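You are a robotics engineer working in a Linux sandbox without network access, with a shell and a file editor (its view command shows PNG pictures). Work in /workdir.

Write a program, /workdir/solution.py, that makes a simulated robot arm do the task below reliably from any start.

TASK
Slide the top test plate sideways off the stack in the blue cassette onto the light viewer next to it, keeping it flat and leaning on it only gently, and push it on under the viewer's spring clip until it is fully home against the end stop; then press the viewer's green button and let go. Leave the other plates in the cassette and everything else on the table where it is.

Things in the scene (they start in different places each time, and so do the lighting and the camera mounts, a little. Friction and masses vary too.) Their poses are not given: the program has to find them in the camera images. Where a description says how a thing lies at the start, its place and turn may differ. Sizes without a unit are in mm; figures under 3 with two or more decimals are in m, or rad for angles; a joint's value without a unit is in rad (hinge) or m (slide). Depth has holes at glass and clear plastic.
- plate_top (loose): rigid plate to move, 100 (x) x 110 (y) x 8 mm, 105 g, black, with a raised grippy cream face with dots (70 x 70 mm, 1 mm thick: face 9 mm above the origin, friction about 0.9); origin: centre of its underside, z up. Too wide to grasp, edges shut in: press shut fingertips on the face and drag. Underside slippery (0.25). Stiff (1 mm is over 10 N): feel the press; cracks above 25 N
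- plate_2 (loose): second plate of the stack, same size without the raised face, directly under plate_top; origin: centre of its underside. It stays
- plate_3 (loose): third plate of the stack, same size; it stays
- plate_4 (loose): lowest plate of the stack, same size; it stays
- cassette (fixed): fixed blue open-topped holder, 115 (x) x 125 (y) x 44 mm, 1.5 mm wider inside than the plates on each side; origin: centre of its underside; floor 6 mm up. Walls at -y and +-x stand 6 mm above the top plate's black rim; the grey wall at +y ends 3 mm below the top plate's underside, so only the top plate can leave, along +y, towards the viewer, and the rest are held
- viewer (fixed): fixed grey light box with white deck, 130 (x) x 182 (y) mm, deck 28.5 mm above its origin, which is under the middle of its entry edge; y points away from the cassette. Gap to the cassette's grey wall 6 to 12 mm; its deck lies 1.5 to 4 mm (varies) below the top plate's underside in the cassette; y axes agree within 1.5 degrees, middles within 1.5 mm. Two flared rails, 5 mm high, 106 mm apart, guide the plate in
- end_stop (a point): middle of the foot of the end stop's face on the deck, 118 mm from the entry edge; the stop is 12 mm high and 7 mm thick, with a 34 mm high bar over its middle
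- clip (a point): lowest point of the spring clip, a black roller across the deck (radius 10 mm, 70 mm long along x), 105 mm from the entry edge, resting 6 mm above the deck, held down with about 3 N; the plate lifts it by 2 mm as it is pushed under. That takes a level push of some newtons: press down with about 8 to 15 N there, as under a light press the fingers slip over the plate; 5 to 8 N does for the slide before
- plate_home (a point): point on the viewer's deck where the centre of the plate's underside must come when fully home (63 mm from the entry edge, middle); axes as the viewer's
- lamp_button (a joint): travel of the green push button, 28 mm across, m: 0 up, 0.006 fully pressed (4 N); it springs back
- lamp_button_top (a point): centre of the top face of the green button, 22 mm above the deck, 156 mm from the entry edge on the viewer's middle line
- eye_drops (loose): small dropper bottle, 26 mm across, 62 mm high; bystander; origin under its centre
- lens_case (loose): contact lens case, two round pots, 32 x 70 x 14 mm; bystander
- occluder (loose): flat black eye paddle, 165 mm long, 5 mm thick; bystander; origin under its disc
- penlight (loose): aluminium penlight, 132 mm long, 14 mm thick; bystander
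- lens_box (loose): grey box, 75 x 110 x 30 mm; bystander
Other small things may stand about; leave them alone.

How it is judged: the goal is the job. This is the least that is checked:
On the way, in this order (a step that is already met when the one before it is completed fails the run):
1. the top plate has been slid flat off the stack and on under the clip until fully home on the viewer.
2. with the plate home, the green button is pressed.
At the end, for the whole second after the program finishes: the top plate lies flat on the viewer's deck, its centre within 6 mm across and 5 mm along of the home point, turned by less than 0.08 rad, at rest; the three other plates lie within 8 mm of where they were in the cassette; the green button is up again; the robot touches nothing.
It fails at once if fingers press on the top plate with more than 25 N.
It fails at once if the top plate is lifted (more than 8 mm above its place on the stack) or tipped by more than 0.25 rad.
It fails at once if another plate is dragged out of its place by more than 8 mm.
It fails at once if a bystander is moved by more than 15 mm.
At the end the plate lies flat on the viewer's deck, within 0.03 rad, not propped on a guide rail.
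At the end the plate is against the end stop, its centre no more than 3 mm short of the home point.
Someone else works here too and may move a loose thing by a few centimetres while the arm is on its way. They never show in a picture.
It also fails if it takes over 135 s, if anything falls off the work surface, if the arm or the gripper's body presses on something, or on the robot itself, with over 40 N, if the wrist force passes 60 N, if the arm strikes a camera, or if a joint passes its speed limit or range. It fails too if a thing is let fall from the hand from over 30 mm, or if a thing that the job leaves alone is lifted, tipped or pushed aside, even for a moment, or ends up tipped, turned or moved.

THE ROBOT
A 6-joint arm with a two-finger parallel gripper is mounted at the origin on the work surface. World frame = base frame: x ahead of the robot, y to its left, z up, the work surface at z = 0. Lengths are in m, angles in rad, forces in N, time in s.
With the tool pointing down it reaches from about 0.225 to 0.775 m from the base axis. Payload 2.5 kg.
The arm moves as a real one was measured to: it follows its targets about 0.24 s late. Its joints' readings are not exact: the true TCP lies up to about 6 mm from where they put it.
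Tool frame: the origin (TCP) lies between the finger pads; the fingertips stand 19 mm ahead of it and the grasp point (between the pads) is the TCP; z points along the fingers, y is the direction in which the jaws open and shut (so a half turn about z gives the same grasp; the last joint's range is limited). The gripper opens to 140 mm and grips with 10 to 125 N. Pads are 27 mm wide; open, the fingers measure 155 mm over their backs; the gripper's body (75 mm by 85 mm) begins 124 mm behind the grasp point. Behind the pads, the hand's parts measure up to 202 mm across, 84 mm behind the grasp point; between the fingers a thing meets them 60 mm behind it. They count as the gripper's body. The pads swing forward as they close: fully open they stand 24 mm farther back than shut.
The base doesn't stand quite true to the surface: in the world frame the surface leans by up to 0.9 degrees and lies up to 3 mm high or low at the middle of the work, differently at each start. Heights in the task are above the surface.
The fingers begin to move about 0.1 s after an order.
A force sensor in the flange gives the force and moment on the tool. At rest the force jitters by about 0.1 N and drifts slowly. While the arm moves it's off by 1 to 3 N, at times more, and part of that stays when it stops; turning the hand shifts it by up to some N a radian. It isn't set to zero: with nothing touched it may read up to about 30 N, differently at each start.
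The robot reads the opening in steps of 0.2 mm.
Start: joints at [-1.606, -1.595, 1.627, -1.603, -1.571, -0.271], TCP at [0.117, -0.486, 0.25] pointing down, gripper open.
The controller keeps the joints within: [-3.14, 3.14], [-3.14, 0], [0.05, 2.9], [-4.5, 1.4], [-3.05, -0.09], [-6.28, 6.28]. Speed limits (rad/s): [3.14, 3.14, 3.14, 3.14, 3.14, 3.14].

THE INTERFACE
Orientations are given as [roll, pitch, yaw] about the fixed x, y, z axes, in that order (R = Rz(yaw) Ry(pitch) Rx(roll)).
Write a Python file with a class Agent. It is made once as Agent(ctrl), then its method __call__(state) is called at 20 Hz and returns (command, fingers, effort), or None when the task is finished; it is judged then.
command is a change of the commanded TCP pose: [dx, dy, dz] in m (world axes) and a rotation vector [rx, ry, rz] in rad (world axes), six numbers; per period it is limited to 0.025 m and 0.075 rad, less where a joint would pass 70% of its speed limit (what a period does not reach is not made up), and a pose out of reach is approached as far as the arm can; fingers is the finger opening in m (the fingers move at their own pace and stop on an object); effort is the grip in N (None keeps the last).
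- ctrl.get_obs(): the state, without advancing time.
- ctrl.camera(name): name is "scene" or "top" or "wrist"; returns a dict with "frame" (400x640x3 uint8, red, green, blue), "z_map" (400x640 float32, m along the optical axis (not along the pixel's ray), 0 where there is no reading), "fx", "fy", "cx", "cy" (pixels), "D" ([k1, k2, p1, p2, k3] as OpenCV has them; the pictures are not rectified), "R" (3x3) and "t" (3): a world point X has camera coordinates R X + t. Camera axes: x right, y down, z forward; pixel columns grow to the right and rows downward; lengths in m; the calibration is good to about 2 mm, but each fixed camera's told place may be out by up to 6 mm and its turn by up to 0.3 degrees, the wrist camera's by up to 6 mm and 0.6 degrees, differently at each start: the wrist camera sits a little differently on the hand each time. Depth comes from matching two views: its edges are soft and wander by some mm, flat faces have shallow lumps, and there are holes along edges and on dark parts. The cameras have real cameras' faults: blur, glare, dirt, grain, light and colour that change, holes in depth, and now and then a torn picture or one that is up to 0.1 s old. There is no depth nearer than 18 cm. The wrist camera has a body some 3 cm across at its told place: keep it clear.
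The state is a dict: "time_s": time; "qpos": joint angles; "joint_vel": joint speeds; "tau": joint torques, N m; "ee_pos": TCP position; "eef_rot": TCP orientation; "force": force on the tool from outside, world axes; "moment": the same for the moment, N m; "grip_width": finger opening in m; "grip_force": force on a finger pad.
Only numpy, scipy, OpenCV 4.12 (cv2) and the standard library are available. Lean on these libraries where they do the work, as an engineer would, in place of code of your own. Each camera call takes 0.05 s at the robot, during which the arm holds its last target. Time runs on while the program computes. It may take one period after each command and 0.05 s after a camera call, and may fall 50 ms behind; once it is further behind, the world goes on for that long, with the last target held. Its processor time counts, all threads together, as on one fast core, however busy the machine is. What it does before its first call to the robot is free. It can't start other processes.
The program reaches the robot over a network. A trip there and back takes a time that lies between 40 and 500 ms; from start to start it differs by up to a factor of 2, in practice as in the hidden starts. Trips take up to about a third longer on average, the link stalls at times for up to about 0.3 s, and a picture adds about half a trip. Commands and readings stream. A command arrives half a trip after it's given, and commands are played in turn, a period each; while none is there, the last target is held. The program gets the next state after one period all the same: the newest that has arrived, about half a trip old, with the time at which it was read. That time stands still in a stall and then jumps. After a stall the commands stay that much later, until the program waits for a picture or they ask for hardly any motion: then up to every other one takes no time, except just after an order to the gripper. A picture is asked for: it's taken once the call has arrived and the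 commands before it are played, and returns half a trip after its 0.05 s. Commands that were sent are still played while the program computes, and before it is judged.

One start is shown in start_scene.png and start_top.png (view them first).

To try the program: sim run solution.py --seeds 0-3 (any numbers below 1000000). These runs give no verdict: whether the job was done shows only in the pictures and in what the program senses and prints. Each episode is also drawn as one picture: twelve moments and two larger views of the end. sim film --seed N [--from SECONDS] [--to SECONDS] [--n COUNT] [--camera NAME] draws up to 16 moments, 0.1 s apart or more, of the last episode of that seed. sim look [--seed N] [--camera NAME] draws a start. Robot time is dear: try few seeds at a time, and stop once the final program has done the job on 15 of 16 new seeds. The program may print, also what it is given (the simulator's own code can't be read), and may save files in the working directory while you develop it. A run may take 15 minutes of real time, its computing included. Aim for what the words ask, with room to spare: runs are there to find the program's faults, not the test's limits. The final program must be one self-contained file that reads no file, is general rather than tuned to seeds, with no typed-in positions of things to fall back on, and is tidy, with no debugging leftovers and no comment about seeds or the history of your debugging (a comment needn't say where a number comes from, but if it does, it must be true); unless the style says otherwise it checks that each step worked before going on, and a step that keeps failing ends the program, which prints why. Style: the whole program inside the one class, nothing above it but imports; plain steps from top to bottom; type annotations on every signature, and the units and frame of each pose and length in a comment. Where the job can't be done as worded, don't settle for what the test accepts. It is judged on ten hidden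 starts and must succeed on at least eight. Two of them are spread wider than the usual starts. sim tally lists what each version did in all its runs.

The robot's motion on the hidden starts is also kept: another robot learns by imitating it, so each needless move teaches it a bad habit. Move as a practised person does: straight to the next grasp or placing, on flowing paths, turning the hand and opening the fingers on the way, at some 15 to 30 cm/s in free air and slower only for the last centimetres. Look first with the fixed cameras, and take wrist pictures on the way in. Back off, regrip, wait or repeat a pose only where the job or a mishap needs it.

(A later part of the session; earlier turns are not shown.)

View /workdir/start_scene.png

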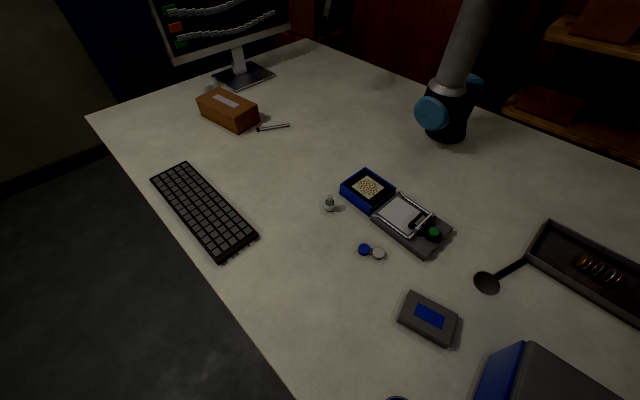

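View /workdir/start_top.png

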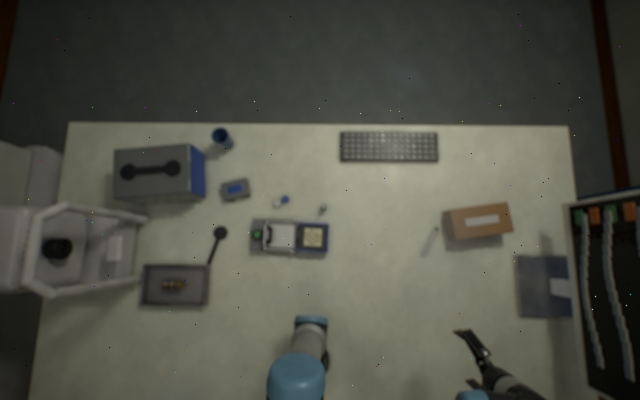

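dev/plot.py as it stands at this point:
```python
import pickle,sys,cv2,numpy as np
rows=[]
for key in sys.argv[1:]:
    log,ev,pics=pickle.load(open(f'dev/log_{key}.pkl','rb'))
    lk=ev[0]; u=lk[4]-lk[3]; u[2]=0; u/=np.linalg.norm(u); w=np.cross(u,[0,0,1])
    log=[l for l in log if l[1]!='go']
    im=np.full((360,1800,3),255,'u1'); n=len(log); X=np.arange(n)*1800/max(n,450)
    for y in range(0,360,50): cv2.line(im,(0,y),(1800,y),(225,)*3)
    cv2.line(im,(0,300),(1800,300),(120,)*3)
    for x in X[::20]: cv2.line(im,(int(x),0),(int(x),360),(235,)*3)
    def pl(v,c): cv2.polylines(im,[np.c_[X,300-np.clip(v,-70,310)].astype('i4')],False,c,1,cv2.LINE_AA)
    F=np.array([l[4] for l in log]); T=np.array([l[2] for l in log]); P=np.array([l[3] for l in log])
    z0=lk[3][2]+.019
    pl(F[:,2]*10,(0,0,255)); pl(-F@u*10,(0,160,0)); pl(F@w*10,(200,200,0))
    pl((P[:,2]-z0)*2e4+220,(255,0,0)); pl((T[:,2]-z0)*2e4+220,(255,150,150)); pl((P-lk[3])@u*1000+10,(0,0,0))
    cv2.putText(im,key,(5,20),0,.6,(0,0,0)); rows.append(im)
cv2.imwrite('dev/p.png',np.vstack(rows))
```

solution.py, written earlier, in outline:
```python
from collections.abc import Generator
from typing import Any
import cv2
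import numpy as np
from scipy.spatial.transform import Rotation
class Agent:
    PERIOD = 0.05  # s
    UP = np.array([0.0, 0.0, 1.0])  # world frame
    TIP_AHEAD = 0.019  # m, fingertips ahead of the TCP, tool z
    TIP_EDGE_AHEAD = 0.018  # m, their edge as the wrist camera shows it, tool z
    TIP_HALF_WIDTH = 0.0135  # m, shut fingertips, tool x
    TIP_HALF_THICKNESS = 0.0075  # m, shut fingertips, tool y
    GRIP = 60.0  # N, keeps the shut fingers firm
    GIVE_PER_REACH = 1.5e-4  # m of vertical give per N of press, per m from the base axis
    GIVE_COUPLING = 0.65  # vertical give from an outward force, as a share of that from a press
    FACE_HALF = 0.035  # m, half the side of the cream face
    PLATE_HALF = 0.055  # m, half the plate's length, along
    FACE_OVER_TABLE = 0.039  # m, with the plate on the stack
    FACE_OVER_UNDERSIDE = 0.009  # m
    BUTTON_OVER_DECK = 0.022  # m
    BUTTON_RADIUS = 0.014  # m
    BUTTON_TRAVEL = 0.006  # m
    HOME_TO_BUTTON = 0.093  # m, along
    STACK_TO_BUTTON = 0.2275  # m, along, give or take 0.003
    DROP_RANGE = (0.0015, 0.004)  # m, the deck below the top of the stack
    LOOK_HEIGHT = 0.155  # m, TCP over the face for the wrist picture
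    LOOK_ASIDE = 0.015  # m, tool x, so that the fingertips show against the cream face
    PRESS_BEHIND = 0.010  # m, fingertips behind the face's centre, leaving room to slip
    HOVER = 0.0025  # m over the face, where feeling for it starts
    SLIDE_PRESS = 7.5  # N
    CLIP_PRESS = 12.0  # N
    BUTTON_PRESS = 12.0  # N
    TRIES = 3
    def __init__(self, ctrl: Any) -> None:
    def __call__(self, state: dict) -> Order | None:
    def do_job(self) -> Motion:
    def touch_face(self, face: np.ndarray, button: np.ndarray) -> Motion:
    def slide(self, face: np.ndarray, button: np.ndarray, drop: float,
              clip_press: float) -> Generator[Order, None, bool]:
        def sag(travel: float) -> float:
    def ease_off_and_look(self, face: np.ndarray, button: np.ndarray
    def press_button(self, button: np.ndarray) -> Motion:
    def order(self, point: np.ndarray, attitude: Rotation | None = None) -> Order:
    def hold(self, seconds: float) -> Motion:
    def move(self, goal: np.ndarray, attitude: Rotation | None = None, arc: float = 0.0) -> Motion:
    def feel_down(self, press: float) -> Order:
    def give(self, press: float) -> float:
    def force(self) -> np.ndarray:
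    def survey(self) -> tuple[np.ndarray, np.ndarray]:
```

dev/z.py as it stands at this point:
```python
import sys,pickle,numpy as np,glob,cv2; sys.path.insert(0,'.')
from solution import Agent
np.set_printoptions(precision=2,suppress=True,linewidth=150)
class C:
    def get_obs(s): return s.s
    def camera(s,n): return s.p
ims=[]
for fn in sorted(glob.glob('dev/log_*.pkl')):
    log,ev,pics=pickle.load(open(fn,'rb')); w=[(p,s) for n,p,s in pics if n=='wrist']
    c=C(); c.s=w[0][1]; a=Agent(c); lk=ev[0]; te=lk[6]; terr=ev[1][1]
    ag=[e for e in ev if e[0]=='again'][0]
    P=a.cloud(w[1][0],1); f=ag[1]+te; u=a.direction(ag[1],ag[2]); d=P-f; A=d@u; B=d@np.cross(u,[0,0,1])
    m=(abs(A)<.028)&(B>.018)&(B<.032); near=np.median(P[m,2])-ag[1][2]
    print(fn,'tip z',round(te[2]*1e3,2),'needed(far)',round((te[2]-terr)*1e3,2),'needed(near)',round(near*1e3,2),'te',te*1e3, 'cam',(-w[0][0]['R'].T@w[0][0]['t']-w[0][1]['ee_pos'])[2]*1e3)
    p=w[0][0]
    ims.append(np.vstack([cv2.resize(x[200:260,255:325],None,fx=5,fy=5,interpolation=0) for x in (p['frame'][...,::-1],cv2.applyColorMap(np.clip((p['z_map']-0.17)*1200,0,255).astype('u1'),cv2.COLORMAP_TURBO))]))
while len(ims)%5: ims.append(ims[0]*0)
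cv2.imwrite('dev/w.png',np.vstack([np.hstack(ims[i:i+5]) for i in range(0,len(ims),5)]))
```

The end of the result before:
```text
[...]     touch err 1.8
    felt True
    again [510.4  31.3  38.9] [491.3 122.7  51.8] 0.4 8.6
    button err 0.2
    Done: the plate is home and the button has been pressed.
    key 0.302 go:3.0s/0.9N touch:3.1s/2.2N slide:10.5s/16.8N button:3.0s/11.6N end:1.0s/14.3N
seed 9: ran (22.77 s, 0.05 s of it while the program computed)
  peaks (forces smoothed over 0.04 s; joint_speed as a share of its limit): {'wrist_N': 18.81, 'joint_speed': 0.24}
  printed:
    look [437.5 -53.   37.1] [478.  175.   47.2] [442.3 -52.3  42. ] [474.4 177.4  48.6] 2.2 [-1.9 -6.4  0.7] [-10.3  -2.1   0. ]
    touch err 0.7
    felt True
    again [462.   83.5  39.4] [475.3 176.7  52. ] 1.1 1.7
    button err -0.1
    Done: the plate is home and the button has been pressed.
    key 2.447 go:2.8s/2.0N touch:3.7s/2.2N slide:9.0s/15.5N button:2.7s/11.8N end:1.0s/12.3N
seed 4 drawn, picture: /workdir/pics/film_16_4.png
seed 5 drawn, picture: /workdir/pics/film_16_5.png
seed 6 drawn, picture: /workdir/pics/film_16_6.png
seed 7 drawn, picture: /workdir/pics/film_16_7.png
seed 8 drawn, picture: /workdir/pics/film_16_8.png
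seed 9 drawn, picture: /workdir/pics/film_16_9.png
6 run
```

```bash
cd /workdir; python3 dev/plot.py 2.161 6.570 0.748 0.302 2.447; python3 - <<'E'
import pickle,numpy as np
np.set_printoptions(precision=2,suppress=True,linewidth=150)
log,ev,pics=pickle.load(open('dev/log_2.161.pkl','rb'))
for l in log[60:130:2]: print(round(l[0],2),l[2][2]*1e3,l[3]*1e3,l[4],l[5])
E
sed -i "s/    log,ev,pics=pickle.load(open(fn,'rb')); w=\[(p,s) for n,p,s in pics if n=='wrist'\]/&\n    if len(ev)<3: continue/" dev/z.py dev/z2.py; python3 dev/z.py
```

View /workdir/dev/p.png

View /workdir/dev/w.png

View /workdir/pics/film_16_6.png

```text
4.92 119.45915649922657 [ 471.65 -198.35  199.03] [ 0.02 -0.08 -0.19] [-8.6   5.49  0.71]
5.02 103.49435231247529 [ 471.47 -198.14  195.61] [-0.47  1.17  1.33] [-9.1   6.74  2.24]
5.12 89.81704245696 [ 471.1  -197.72  188.71] [0.92 0.32 0.59] [-7.71  5.89  1.49]
5.22 79.5709740982987 [ 470.49 -197.06  178.27] [-0.74  1.19  0.06] [-9.37  6.76  0.97]
5.32 73.89989440210942 [ 469.71 -196.2   164.97] [0.77 0.29 1.04] [-7.85  5.85  1.95]
5.42 73.13739629169744 [ 468.77 -195.18  149.81] [0.58 0.1  0.04] [-7.8   5.71  0.96]
5.52 73.13739629169744 [ 467.78 -194.12  134.18] [0.19 0.33 0.57] [-8.1   6.08  1.99]
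5.61 73.13739629169744 [ 466.82 -193.11  119.81] [-0.12  0.56  0.18] [-8.43  6.23  1.69]
5.72 73.13739629169744 [ 465.69 -191.94  103.93] [-0.19  0.54 -0.05] [-8.69  6.66  1.62]
5.79 73.13739629169744 [ 464.96 -191.19   94.41] [-0.29 -0.65 -0.51] [-9.29  5.25  0.86]
5.92 73.13739629169744 [ 463.98 -190.22   82.78] [ 0.07 -0.19  0.09] [-8.67  5.71  0.99]
6.01 73.13739629169744 [ 463.56 -189.8    77.99] [-0.23  0.15 -0.43] [-8.98  6.45  0.06]
6.12 73.13739629169744 [ 463.35 -189.59   75.22] [-0.2  -0.12  0.41] [-8.93  6.2   1.26]
6.22 73.13739629169744 [ 463.27 -189.49   74.07] [0.79 0.19 0.43] [-7.94  6.52  1.28]
6.31 72.66765750411227 [ 463.23 -189.46   73.58] [0.47 0.16 0.23] [-8.25  6.48  1.09]
6.41 72.4448513017134 [ 463.21 -189.43   73.33] [0.03 0.63 0.29] [-8.69  6.95  1.14]
6.52 72.29912751506595 [ 463.21 -189.42   73.21] [ 0.35 -0.05  0.06] [-8.37  6.27  0.91]
6.61 72.26011615187461 [ 463.2  -189.42   73.17] [0.42 0.12 0.2 ] [-8.3   6.45  1.05]
6.69 72.24590160226309 [ 463.2  -189.42   73.15] [-0.14 -0.35 -0.02] [-8.86  5.97  0.84]
6.81 72.20290064940764 [ 463.2  -189.42   73.12] [0.37 0.07 0.11] [-8.36  6.39  0.96]
6.91 72.0258430515608 [ 463.21 -189.42   72.93] [ 0.05 -0.17 -0.13] [-8.68  6.15  0.72]
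6.99 71.84297699453262 [ 463.2  -189.42   72.74] [0.03 0.08 0.13] [-8.7   6.4   0.98]
7.11 71.62509760858383 [ 463.2  -189.42   72.51] [-0.26  0.14  0.41] [-8.99  6.46  1.27]
7.22 71.48230644855632 [ 463.2  -189.42   72.38] [-0.16 -0.01  0.53] [-8.88  6.32  1.39]
7.32 71.43000886349486 [ 463.2  -189.42   72.31] [-0.44  0.19  0.57] [-9.17  6.51  1.42]
7.42 71.33809480065031 [ 463.2  -189.42   72.24] [0.23 0.12 0.56] [-8.5   6.44  1.42]
7.5 71.26208515167295 [ 463.2  -189.43   72.16] [-0.21 -0.28  0.37] [-8.93  6.04  1.22]
7.6 71.0932926433599 [ 463.2  -189.43   72.02] [ 0.3  -0.49  0.47] [-8.42  5.83  1.32]
7.68 70.9427963855575 [ 463.2  -189.42   71.87] [ 0.61 -0.02  0.57] [-8.12  6.31  1.42]
7.81 70.74398500955502 [ 463.2  -189.42   71.66] [0.57 0.08 0.72] [-8.15  6.41  1.57]
7.91 70.61202526025718 [ 463.2  -189.42   71.54] [ 0.63 -0.02  0.59] [-8.1   6.3   1.44]
8.0 70.52076451293401 [ 463.2  -189.42   71.45] [ 0.54 -0.15  0.78] [-8.18  6.17  1.63]
8.12 70.42885395785092 [ 463.2  -189.42   71.34] [ 0.08 -0.09  0.5 ] [-8.64  6.23  1.35]
8.22 70.31565138397437 [ 463.2  -189.42   71.22] [-0.04 -0.12  1.04] [-8.76  6.2   1.89]
8.32 70.16423066724929 [ 463.2  -189.42   71.07] [0.42 0.32 0.75] [-8.31  6.64  1.61]
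dev/log_0.228.pkl tip z 0.84 needed(far) -0.59 needed(near) -0.57 te [-5.94 -3.79  0.84] cam 204.8600065347383
dev/log_0.302.pkl tip z 2.56 needed(far) 0.78 needed(near) 1.13 te [-6.31 -3.84  2.56] cam 205.2711124482279
dev/log_0.482.pkl tip z -0.98 needed(far) 0.2 needed(near) 0.25 te [-4.7   0.86 -0.98] cam 204.75901476799686
dev/log_0.748.pkl tip z -2.86 needed(far) -2.78 needed(near) -2.49 te [ 1.8  -7.11 -2.86] cam 204.93676593509872
dev/log_1.455.pkl tip z 2.91 needed(far) 1.33 needed(near) 1.51 te [-3.35 -2.62  2.91] cam 205.12703131573087
dev/log_2.447.pkl tip z 0.7 needed(far) -0.03 needed(near) 0.78 te [-1.93 -6.4   0.7 ] cam 204.9586242881781
dev/log_2.455.pkl tip z 0.94 needed(far) 2.67 needed(near) 3.12 te [-1.39 -2.37  0.94] cam 204.77814492318402
dev/log_6.570.pkl tip z -3.78 needed(far) -5.58 needed(near) -5.15 te [-3.24 -7.26 -3.78] cam 205.2101977920335
```

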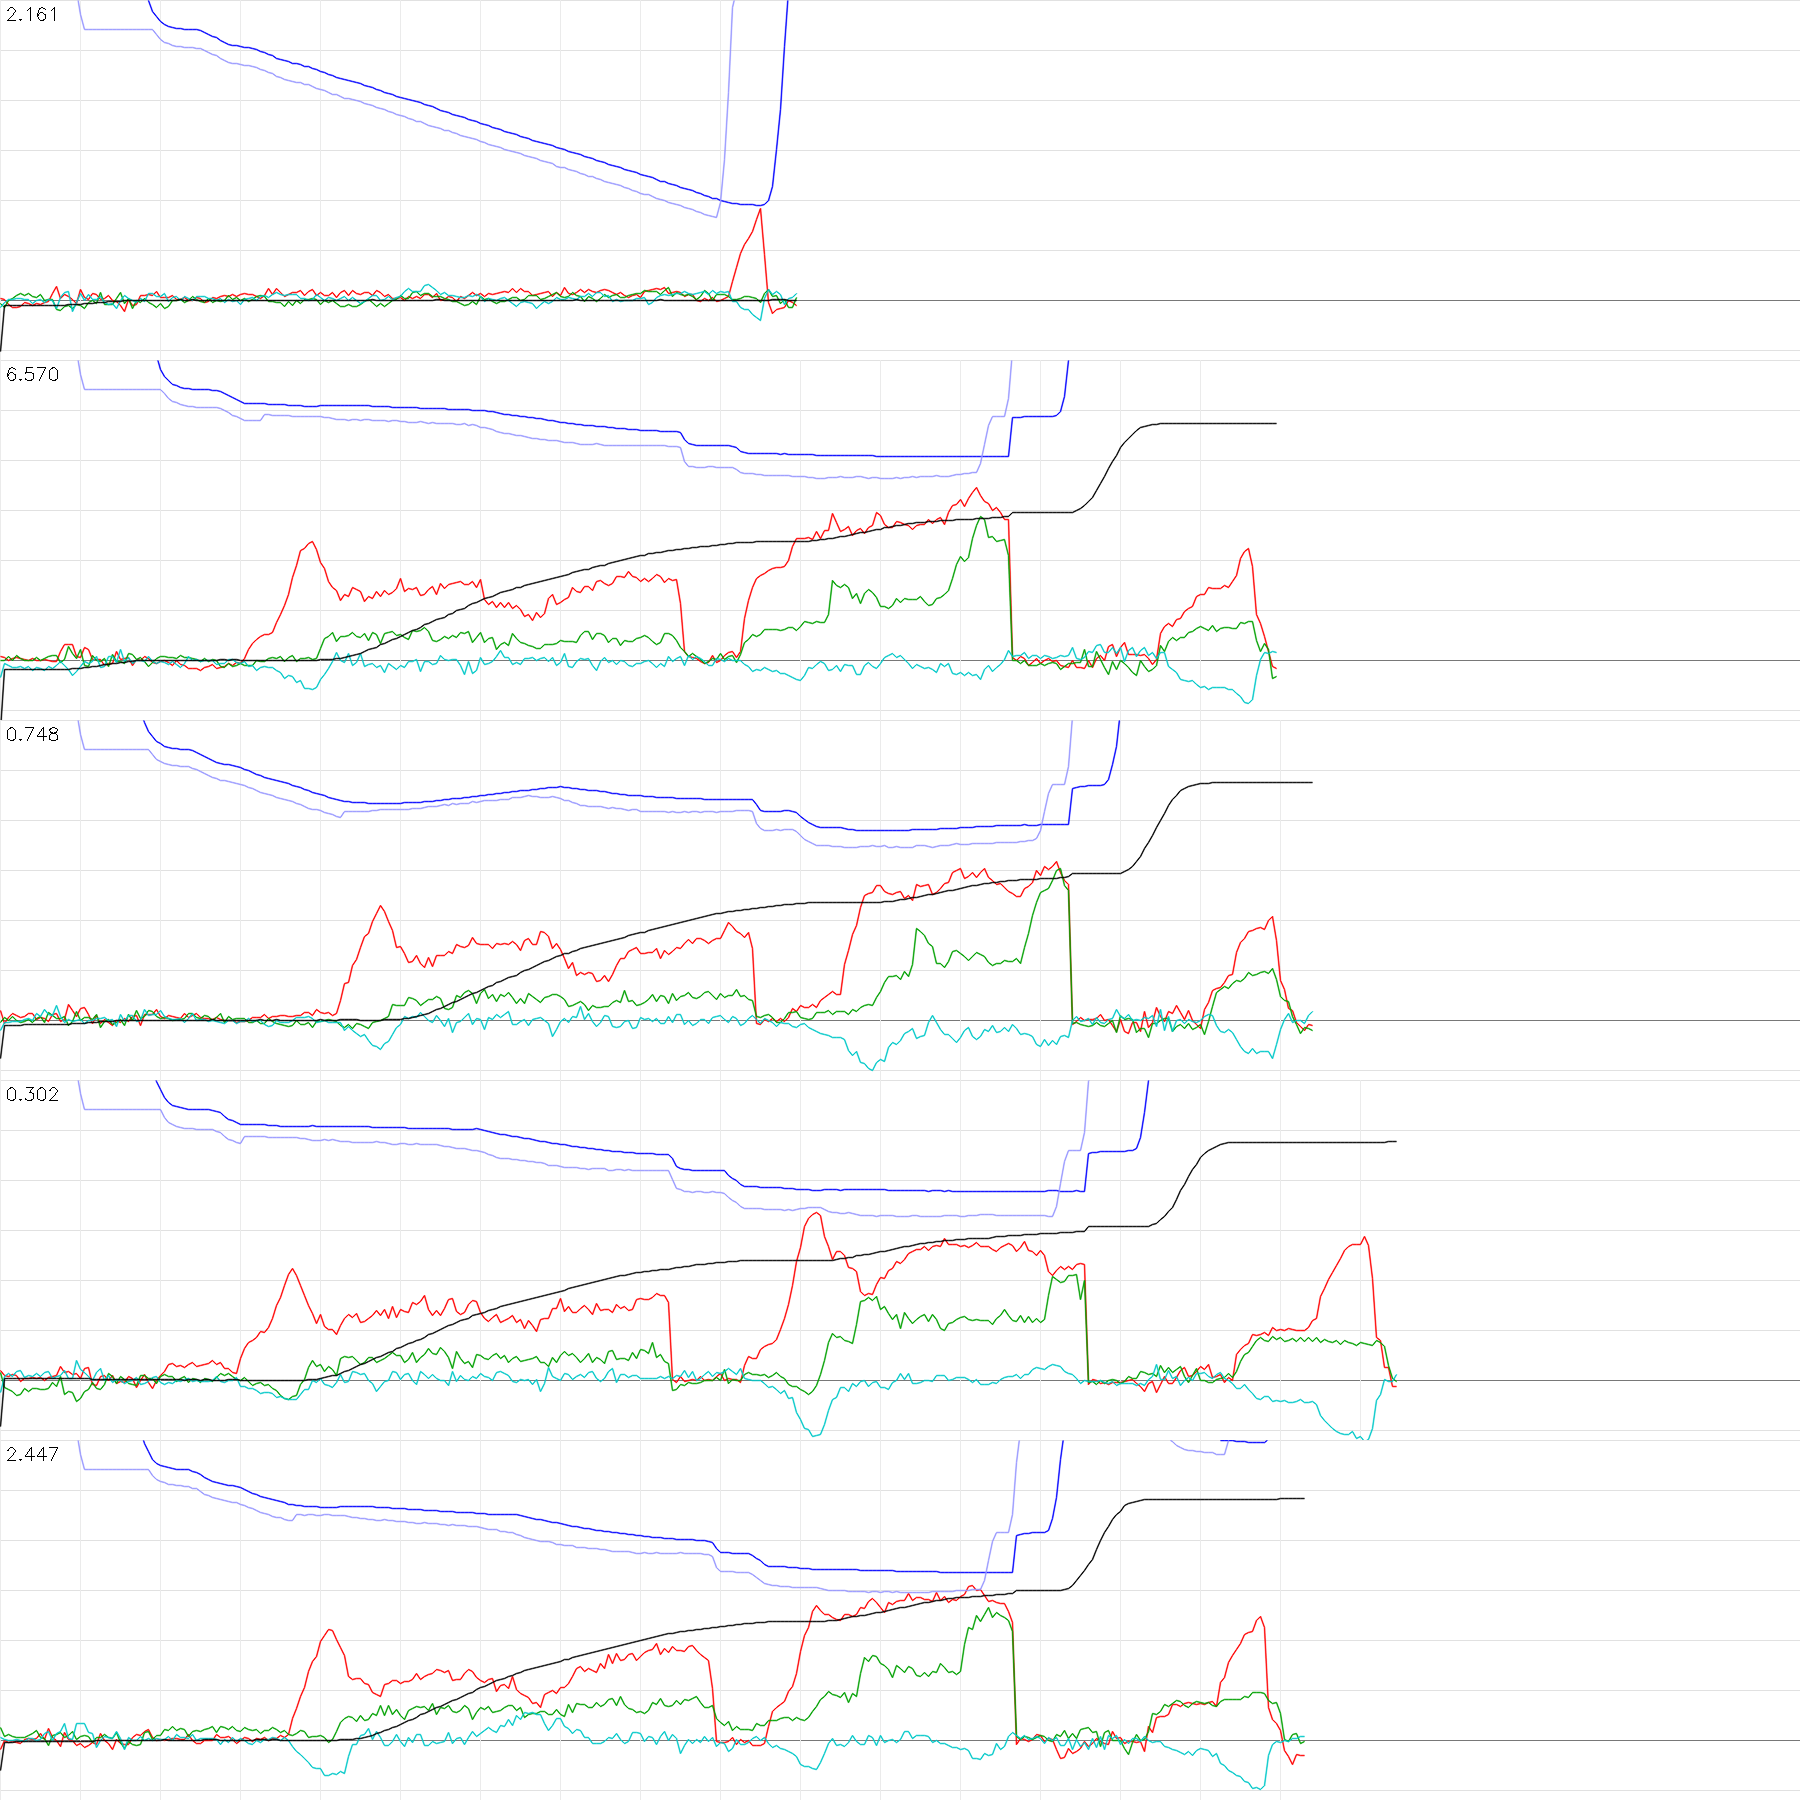

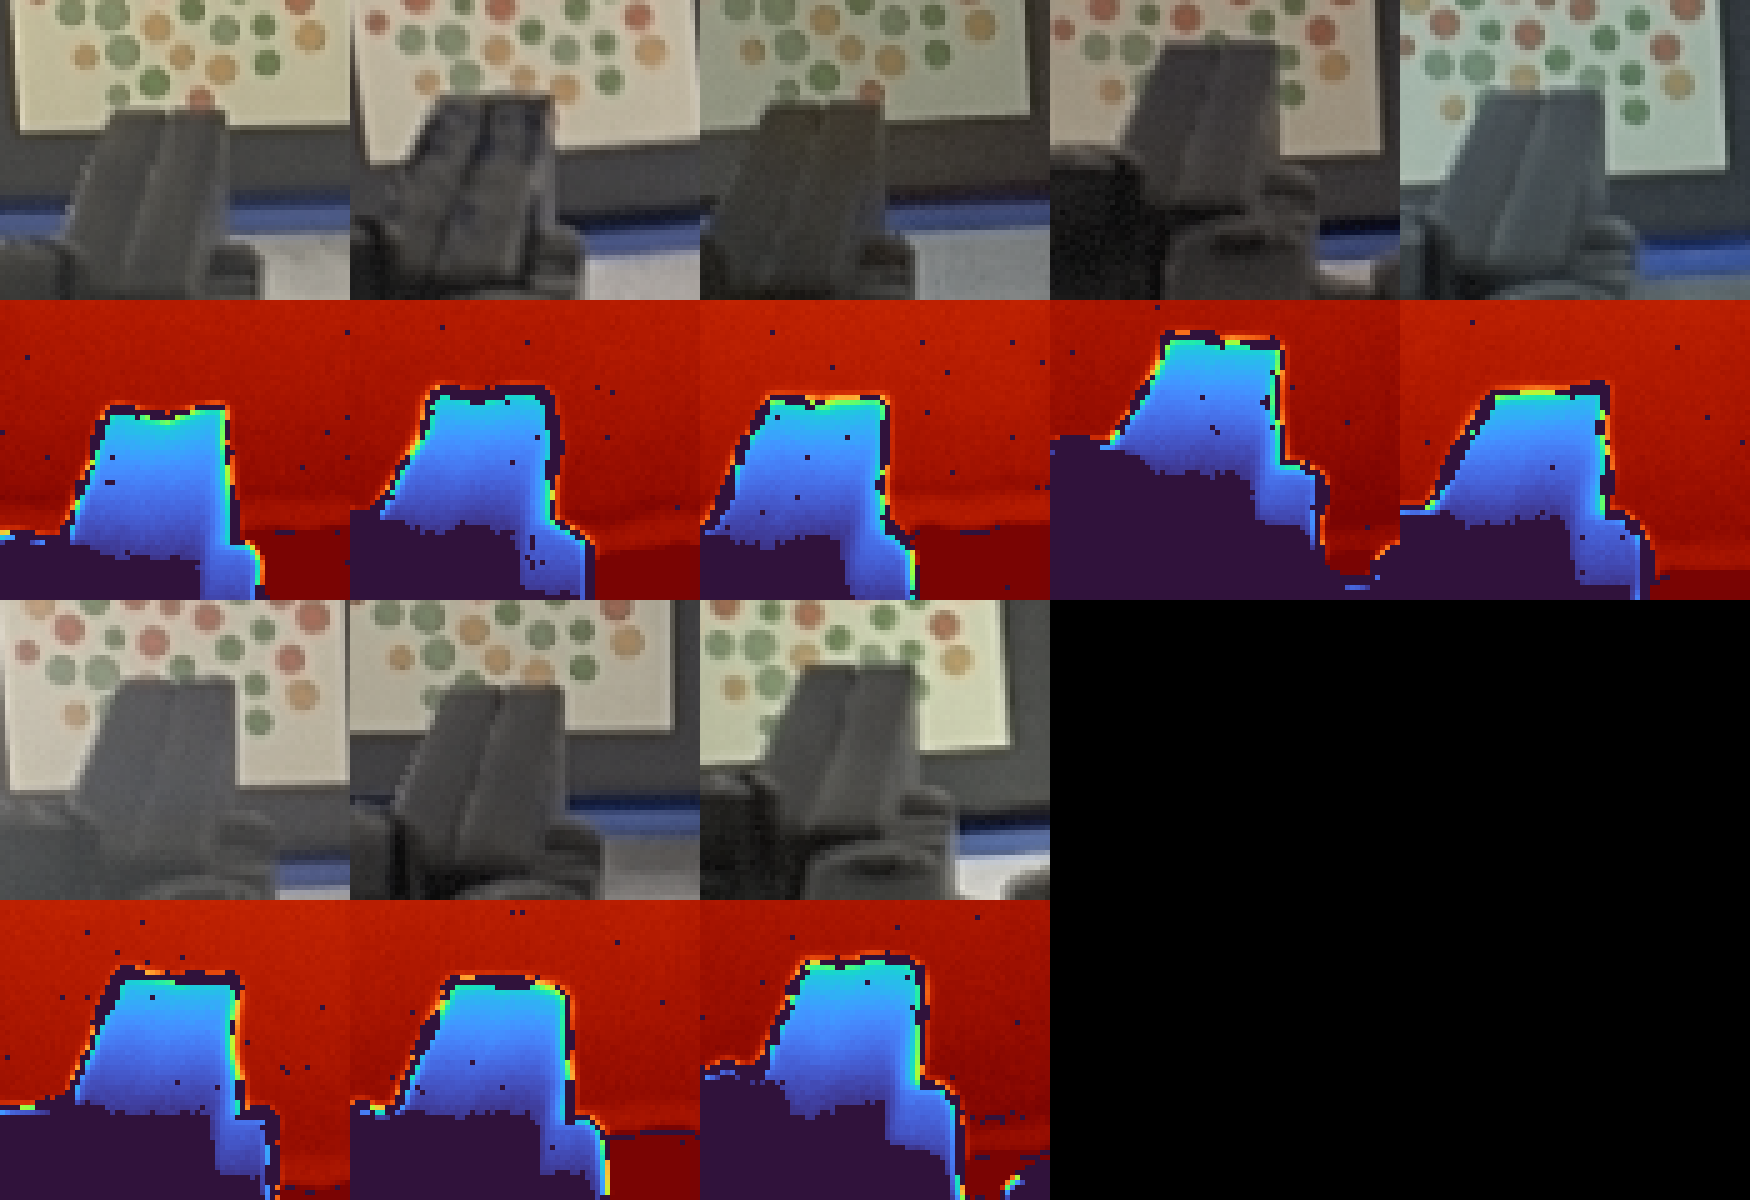

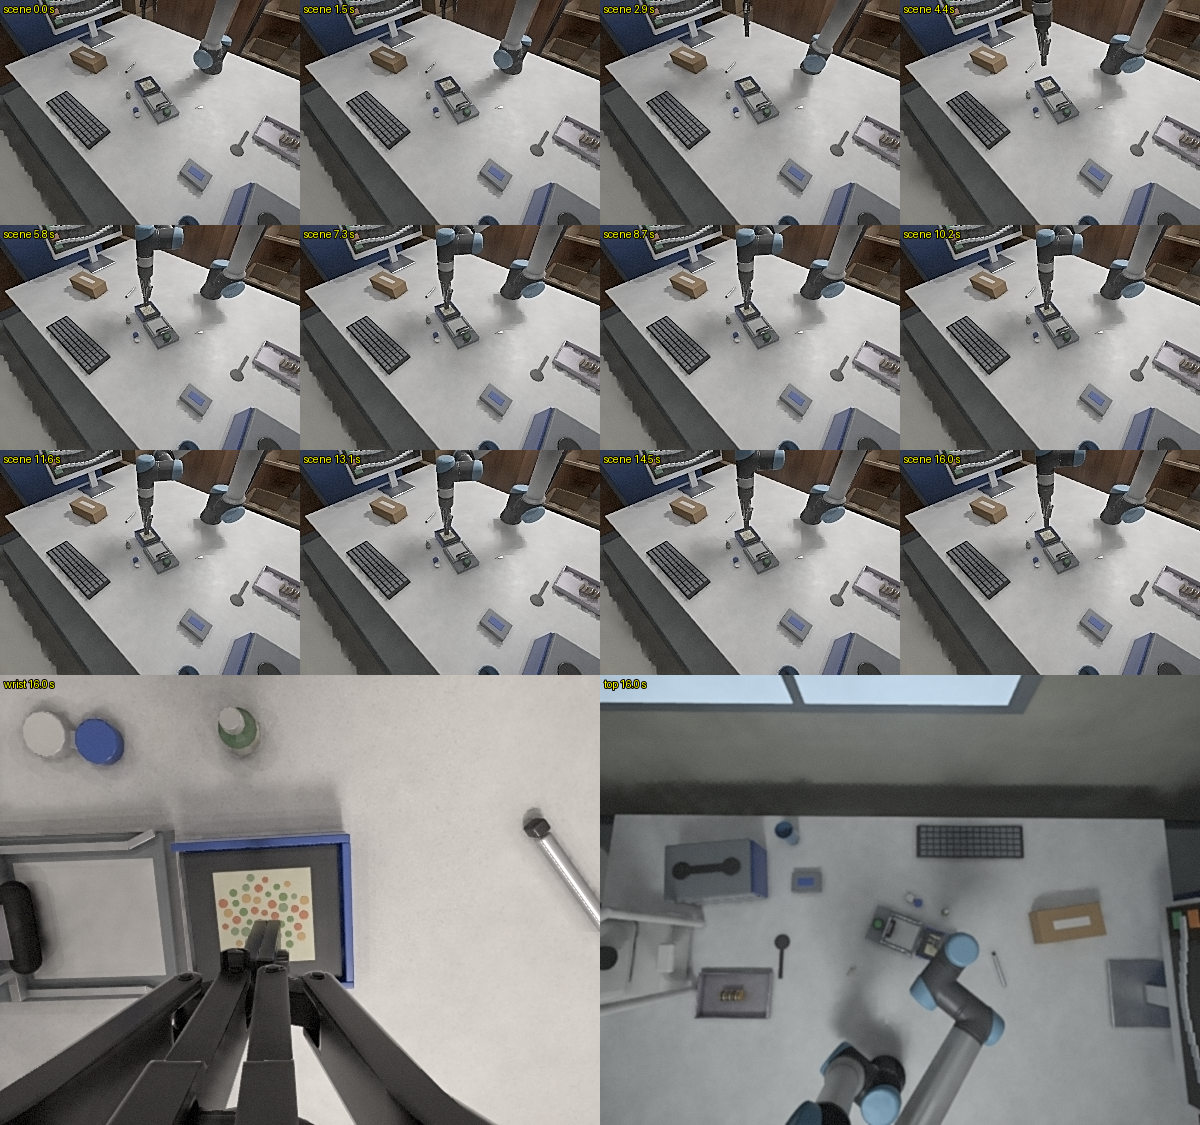

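```bash
cd /workdir; python3 - <<'E'
import pickle,numpy as np,cv2,glob
from scipy.spatial.transform import Rotation
np.set_printoptions(precision=2,suppress=True,linewidth=170)
log,pics=pickle.load(open('dev/e1_0.pkl','rb'))
for p,s,_ in pics[2:4]:
    T=Rotation.from_euler('xyz',s['eef_rot']); print((p['R']@(s['ee_pos']+T.apply([.0135,0,.019]))+p['t'])*1e3, p['R']@T.as_matrix())
for fn in sorted(glob.glob('dev/log_*')):
    log,ev,pics=pickle.load(open(fn,'rb'))
    for n,p,s in pics[2:4]:
        T=Rotation.from_euler('xyz',s['eef_rot']); print(fn,n,T.inv().apply(-p['R'].T@p['t']-s['ee_pos'])*1e3)
log,ev,pics=pickle.load(open('dev/log_2.161.pkl','rb')); p=pics[2][1]
print(p['frame'][208:230,270:305:2].mean(2).astype(int)); print((p['z_map'][208:245,270:305:2]*1e3).astype(int))
cv2.imwrite('dev/w.png',np.vstack([np.hstack([cv2.resize(x,None,fx=1.5,fy=1.5),cv2.resize(x[190:250,255:325],None,fx=10,fy=10,interpolation=0)]) for x in (p['frame'][...,::-1],cv2.applyColorMap(np.clip((p['z_map']-0.17)*1000,0,255).astype('u1'),cv2.COLORMAP_TURBO))]))
E
```

View /workdir/dev/w.png

```text
[-21.25   9.91 231.53] [[ 0.    1.    0.  ]
 [-0.98  0.   -0.22]
 [-0.22 -0.    0.98]]
[-21.25   9.91 231.52] [[ 0.    1.    0.  ]
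 [-0.98  0.   -0.22]
 [-0.22 -0.    0.98]]
dev/log_0.228.pkl wrist [  72.13   23.2  -204.86]
dev/log_0.228.pkl wrist [  74.65   22.12 -204.22]
dev/log_0.302.pkl wrist [  68.31   26.68 -205.28]
dev/log_0.302.pkl wrist [  74.48   21.5  -203.15]
dev/log_0.482.pkl wrist [  72.9    22.83 -204.76]
dev/log_0.482.pkl wrist [  74.63   21.68 -204.14]
dev/log_0.748.pkl wrist [  72.67   25.56 -204.94]
dev/log_0.748.pkl wrist [  74.5    21.47 -203.51]
dev/log_1.455.pkl wrist [  71.43   24.99 -205.13]
dev/log_1.455.pkl wrist [  74.46   21.39 -203.59]
dev/log_2.161.pkl wrist [  72.5    25.36 -205.01]
dev/log_2.447.pkl wrist [  72.85   24.69 -204.96]
dev/log_2.447.pkl wrist [  74.47   21.37 -203.72]
dev/log_2.455.pkl wrist [  72.86   23.25 -204.78]
dev/log_2.455.pkl wrist [  74.66   21.87 -204.18]
dev/log_6.570.pkl wrist [  71.99   28.53 -205.21]
dev/log_6.570.pkl wrist [  74.48   21.39 -203.61]
[[162 105 129 167 114 101 115 167 168 169 165 168 133 113 184 132 108 154]
 [145  94 107 168 103 117 114 167 160 164 167 165 108  93 160 171 144 172]
 [160  96 110 170 111 118 114 169 166 168 170 164 105 107 143 180 172 179]
 [171 124 142 169 110 112 118 166 171 172 167 174  98 103 144 176 176 177]
 [170 166 163 166 129 110 149 162 135 168 169 171 108 102 177 172 175 173]
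 [118 152 165 161 164 155 168 128 103 132 177 186 147 149 174 180 169 186]
 [110 117 165 165 166 171 166 107  98 107 169 168 180 173 183 179 176 181]
 [112 108 167 167 167 168 174 105 105 113 174 177 180 179 178 142 170 182]
 [110 109 155 163 142 126 166 128 106 118 172 128 129 188 174 107 116 180]
 [113 112 149 165 138 131 158 168 128 159 174 125 127 191 169 112 111 182]
 [113 121 168 146 122 123 134 149 153 165 120 108 107 125 131 100 110 187]
 [119 144 172 147 102  93 102  97 100 132  85  83  90  84  80 113 125 178]
 [161 149 166 122  86  81  89  72  73  99  81  77  82  71  75 124 179 185]
 [139 117 125  99  83  78  76  73  67  70  76  63  63  74  68 149 198 182]
 [117 121 112  75  83  76  75  80  70  94  72  77  84  75  78 132 155 183]
 [113 116 112  83  83  71  78  78  75  84  76  86  81  78  81 103 117 161]
 [118 120 107  87  76  83  86  79  69  88  73  76  66  82  77  99 107 120]
 [118 124 104  89  82  81  77  70  81  85  84  77  79  73  77 112 112 115]
 [150 116  94  85  87  75  83  82  84  77  79  79  77  75  81  95 107 139]
 [169 143  88  72  81  84  74  85  86  90  76  78  88  82  92 117 120 175]
 [173 154  92  82  83  80  73  78  87  89  79  79  69  80  87 125 180 189]
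 [170 138  84  86  78  78  81  78  86  78  87  85  86  75  93 134 190 178]]
[[366 366 367 366 366 365 366 366 366 364 365 366 364 366 366 365 366 365]
 [366 366 366 367 365 365   0 366 366 366 365 365 365 365 366 366 365 365]
 [365 366 366 367 365 365 365 367 365 367 367 366 366 365 366 367 367 366]
 [365 367 366 365 367 366 367 368 365 366 366 367 365 366 365 367 368 365]
 [367 367 366 366 366 366 365 366 366 366 367 366 365 366 366 365 366 368]
 [367 366 367 367 367 366 367 368 365 366 366 367 366 368 366 367 365 367]
 [367 366 367 366 366 369 368 367 366 367 368 367 366 365 365 368 367 367]
 [367 367 366 367 366 365 366 367 367 366 367 367 368 367 368 365 367 368]
 [368 367 367 368 367 368 366 365 366 366 368 367 367 365 366 367 366 367]
 [367 366 367 365 361 355   0 346 357 363 360 359 358 357 361 364 368 368]
 [367 366 366 353 323   0   0   0   0 334 327   0   0   0 327 352 367 367]
 [368 368 364   0 265 250 246 246 257   0   0   0   0 265 273 322 365 368]
 [368 367 352   0 234 226 226 225 229   0   0   0   0 234 240   0 361 367]
 [370 368 343 254 224 221 219 218 223 227 225 224 224 223 225   0 357 369]
 [369 367 332 243 219 219 217 218 219 220 219 218 219 220 222   0   0 368]
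 [370 365   0 232 217 216 216 216 217 217 218 217   0 216 217 242 325 365]
 [368 359   0 222 213 214 213 214 215 215 215 215 215 215 216 231   0 365]
 [369 352 262 216 212 212 212 213 213 212 213 213 213 212 214 225   0 367]
 [369 343 242 210 211 210 209 210 211 210 212 211 212 211 212 226 314 369]
 [368 323 229 208 207 208 208 208 208 208 209 208 208 208 210 227 320 369]
 [365   0 216 206 206 205 206 206 206 206 205 207 206 206 209 231 326 370]
 [357   0 208 205 203 203 202 203 203 203 203 203 204 201 207 234 332 369]
 [341 233 203 202 201 200 201 202 201 202 201 202 202 202 206 235 336 369]
 [324 219 199 200 198 200 198 200 200 200 199 199 198 200 204 237 337 371]
 [  0 210 198 198 198 197 197 197 196 198 197 197 197 198 205 240   0 371]
 [  0 201 196 196 196 196 196 195 197 195 196 195 195 197 204   0   0 370]
 [  0 196 195 194 194 194 194 194 194 196 194 193 194 196 205   0   0 371]
 [221 193 194 194 193 191 194 193 193 194 193 192 192 194 207   0 341 372]
 [210 191 191 191 191 192 192 192 192 192 193 190 191 195 207 252 344 373]
 [203 190 190 190 190 189 191 190 191 191 191 190 190 194 207 255 349 373]
 [196 188 189 188 188 188 189 190 188 189 189 189 189 192 208 259 357 373]
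 [190 185 187 188 186 186 189 188 189 189 189 188 187 189 207   0 361 373]
 [187 185 185 185 185 185 187 185 187 186 186 185 185 190 207   0 363 374]
 [184 182 183 181 184 184 186 185 184 185 185 184 184 188 205   0 363 375]
 [183 181 181 182 182 182 184 184 183 184 183 184 183 188 204   0 364 373]
 [180 182 180   0 181 180 181 182 181 182 181 182 181 186 206   0 366 369]
 [  0   0   0   0   0 181   0 180 181 180 180   0 180 187 206   0   0   0]]
```

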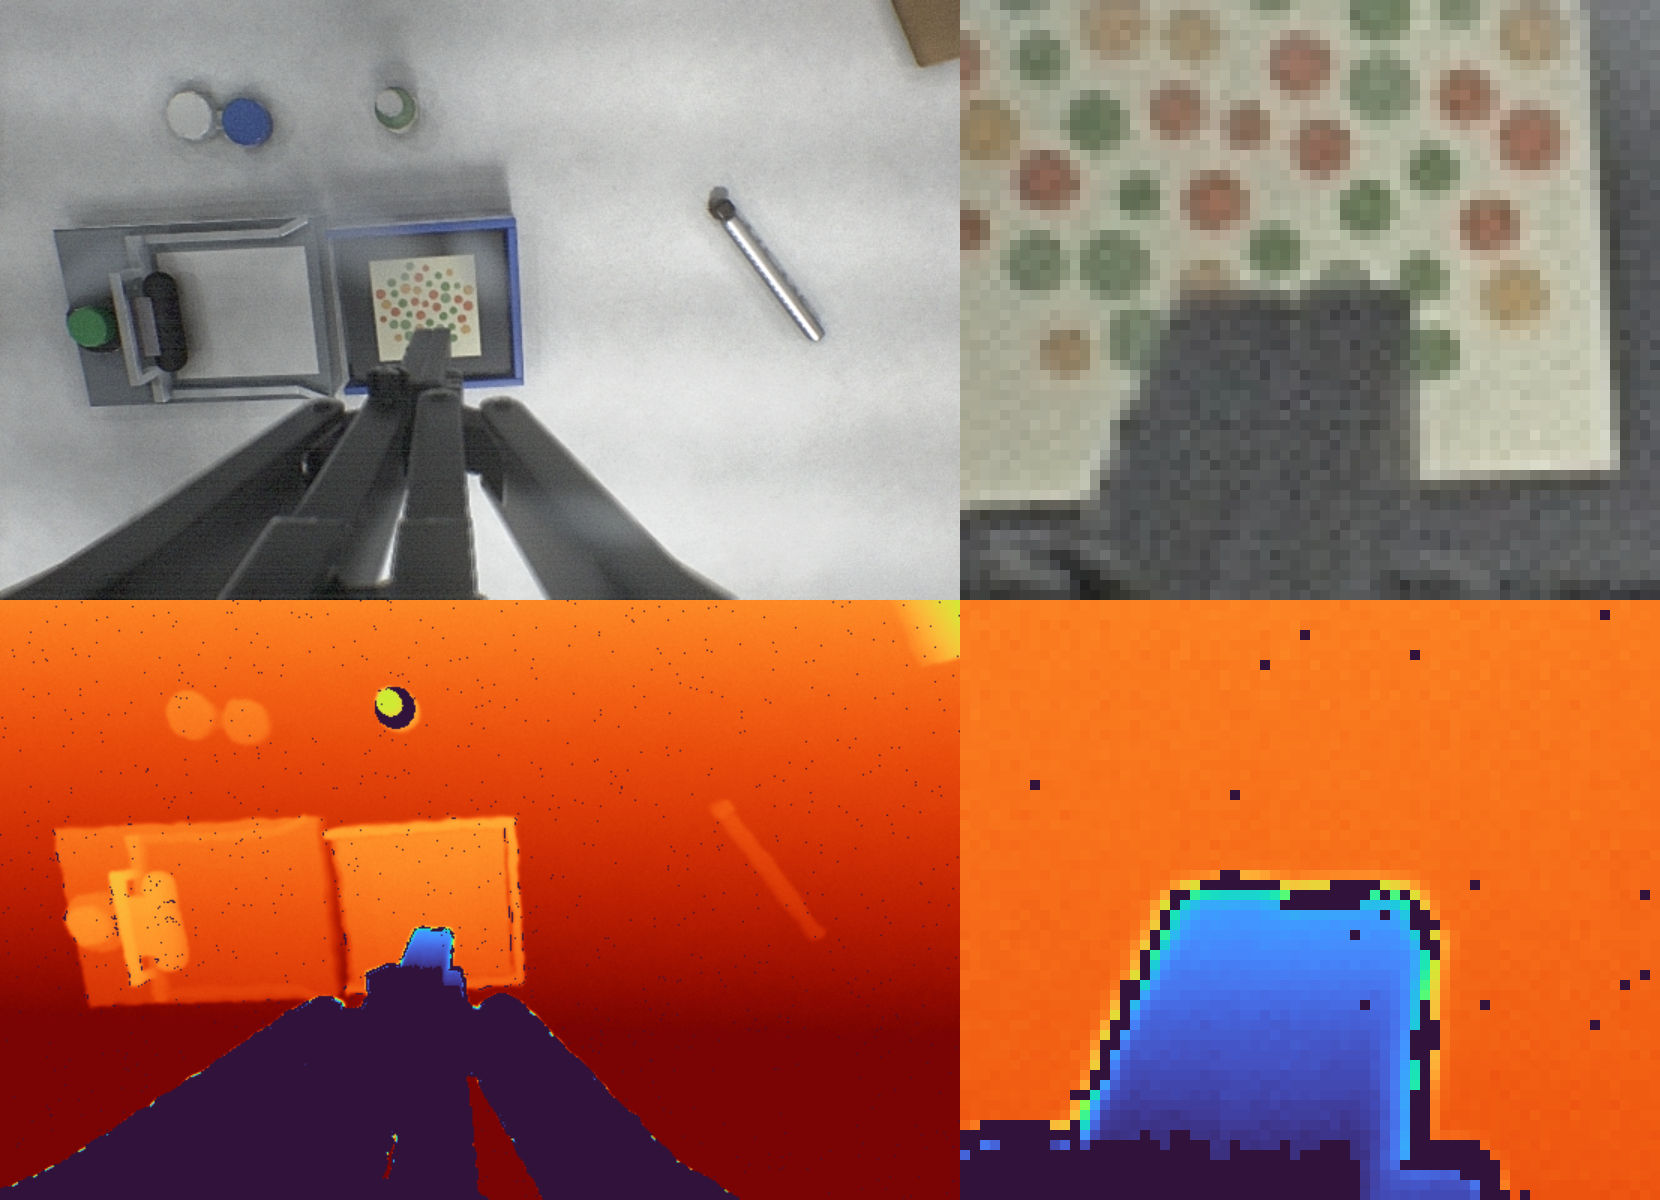

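```bash
cd /workdir; cat > dev/z3.py <<'E'
import sys,pickle,numpy as np,glob,cv2; sys.path.insert(0,'.')
from solution import Agent
from scipy.spatial.transform import Rotation
np.set_printoptions(precision=2,suppress=True,linewidth=150)
class C:
    def get_obs(s): return s.s
data=[]
log,pics=pickle.load(open('dev/e1_0.pkl','rb'))
for i in (0,1,5): data.append(('s0',pics[i][0],pics[i][1],0.0001))
for fn in sorted(glob.glob('dev/log_*.pkl')):
    log,ev,pics=pickle.load(open(fn,'rb')); w=[(p,s) for n,p,s in pics if n=='wrist']
    data.append((fn,*w[0],ev[0][6][2]-(ev[1][1] if len(ev)>1 else -0.0062)))
E=[]
for name,p,s,need in data:
    c=C(); c.s=s; a=Agent(c)
    tool=Rotation.from_euler('xyz',s['eef_rot']); edge=(np.array([-.02125,.00991,.23152])-p['t'])@p['R']
    left,top=a.project(p,edge).astype(int)-[35,25]; depth=p['z_map'][top:top+70,left:left+70]; limit=.2515
    near=cv2.medianBlur(((depth>0)&(depth<limit)).astype('u1'),3)>0; wide=np.flatnonzero(near.sum(1)>=15)
    row,col=top+wide[0],left+round(np.flatnonzero(near[wide[0]+1]).mean())
    n=tool.apply([1,0,0.])
    def est(r,rows=(4,23),half=7):
        dn,ac=np.mgrid[rows[0]:rows[1],-half:half+1].reshape(2,-1); px=np.c_[col+ac-dn//4,row+dn]; z=p['z_map'][px[:,1],px[:,0]]; g=(z>0)&(z<limit)
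        side=np.median(a.unproject(p,px[g],z[g])@n); A,B=a.unproject(p,np.array([[col,r]]*2),np.array([0,1.]))
        return (A+(B-A)*(side-A@n)/((B-A)@n)-edge)[2]-need
    out=[]
    for mode in range(3):
        st=p['frame'][row-5:row+5,col-9:col+10].astype(float)
        g=[np.log(st.mean(2)+12),np.log(st.max(2)+12),np.log(st@[.3,.59,.11]+12)][mode]
        d=np.maximum(-np.diff(g,axis=0),0); k=np.arange(len(d))[:,None]
        d=d*(abs(k-d.argmax(0))<=1); r=row-4.5+np.median((d*k).sum(0)/(d.sum(0)+1e-9)); out.append(est(r))
    out.append(est(r,(3,14))); out.append(est(r,(3,26),8))
    dd=p['z_map'][row-6:row+4,col-8:col+9]; bg=np.median(dd[:3]); fr=np.where(dd>0,np.clip((dd-.228)/(bg-.228),0,1),.5); fr[:2]=1; fr[-1]=0
    rd=row-6.5+fr.sum(0).mean(); out.append(est(rd)); out.append(est(rd,(3,10),8)); out.append((out[-1]+out[4])/2)
    print(name,np.array(out)*1e3,'need %.1f'%(need*1e3),round(r,2),round(rd,2),row); E.append(out)
print(np.mean(E[2:],0)*1e3,np.std(E[2:],0)*1e3,sep='\n')
E
python3 dev/z3.py
```

```text
s0 [ 1.74  1.71  1.72  1.23  1.79  0.37 -0.2   0.8 ] need 0.1 221.89 221.3 223
s0 [1.8  1.85 1.83 1.31 2.07 0.   0.03 1.05] need 0.1 221.95 221.15 222
s0 [ 2.08  2.24  2.16  2.55  2.46 -0.84  0.05  1.25] need 0.1 222.44 221.13 222
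dev/log_0.228.pkl [0.39 0.49 0.4  0.12 0.53 1.75 1.2  0.86] need -0.6 221.5 222.08 224
dev/log_0.302.pkl [2.35 2.31 2.38 2.14 2.34 1.19 0.85 1.59] need 0.8 218.6 218.1 220
dev/log_0.482.pkl [1.5  1.43 1.49 0.87 1.58 1.03 0.13 0.86] need 0.2 219.76 219.57 221
dev/log_0.748.pkl [ 0.62  0.69  0.65  0.72  0.59 -0.21 -0.16  0.22] need -2.8 207.78 207.46 209
dev/log_1.455.pkl [2.39 2.29 2.41 2.07 2.09 2.84 1.94 2.01] need 1.3 217.55 217.74 219
dev/log_2.161.pkl [1.56 1.71 1.58 1.89 1.5  1.64 1.34 1.42] need 4.4 218.52 218.55 221
dev/log_2.447.pkl [1.69 1.83 1.76 1.81 1.78 0.9  1.03 1.41] need -0.0 215.37 215.02 217
dev/log_2.455.pkl [ 0.7   0.72  0.71  0.56  0.79 -1.06 -1.14 -0.18] need 2.7 216.57 215.83 218
dev/log_6.570.pkl [3.41 3.45 3.43 3.75 3.39 1.33 1.75 2.57] need -5.6 212.49 211.68 214
[1.67 1.71 1.7  1.65 1.71 0.86 0.7  1.2 ]
[0.89 0.87 0.89 1.03 0.87 1.16 0.91 0.77]
```

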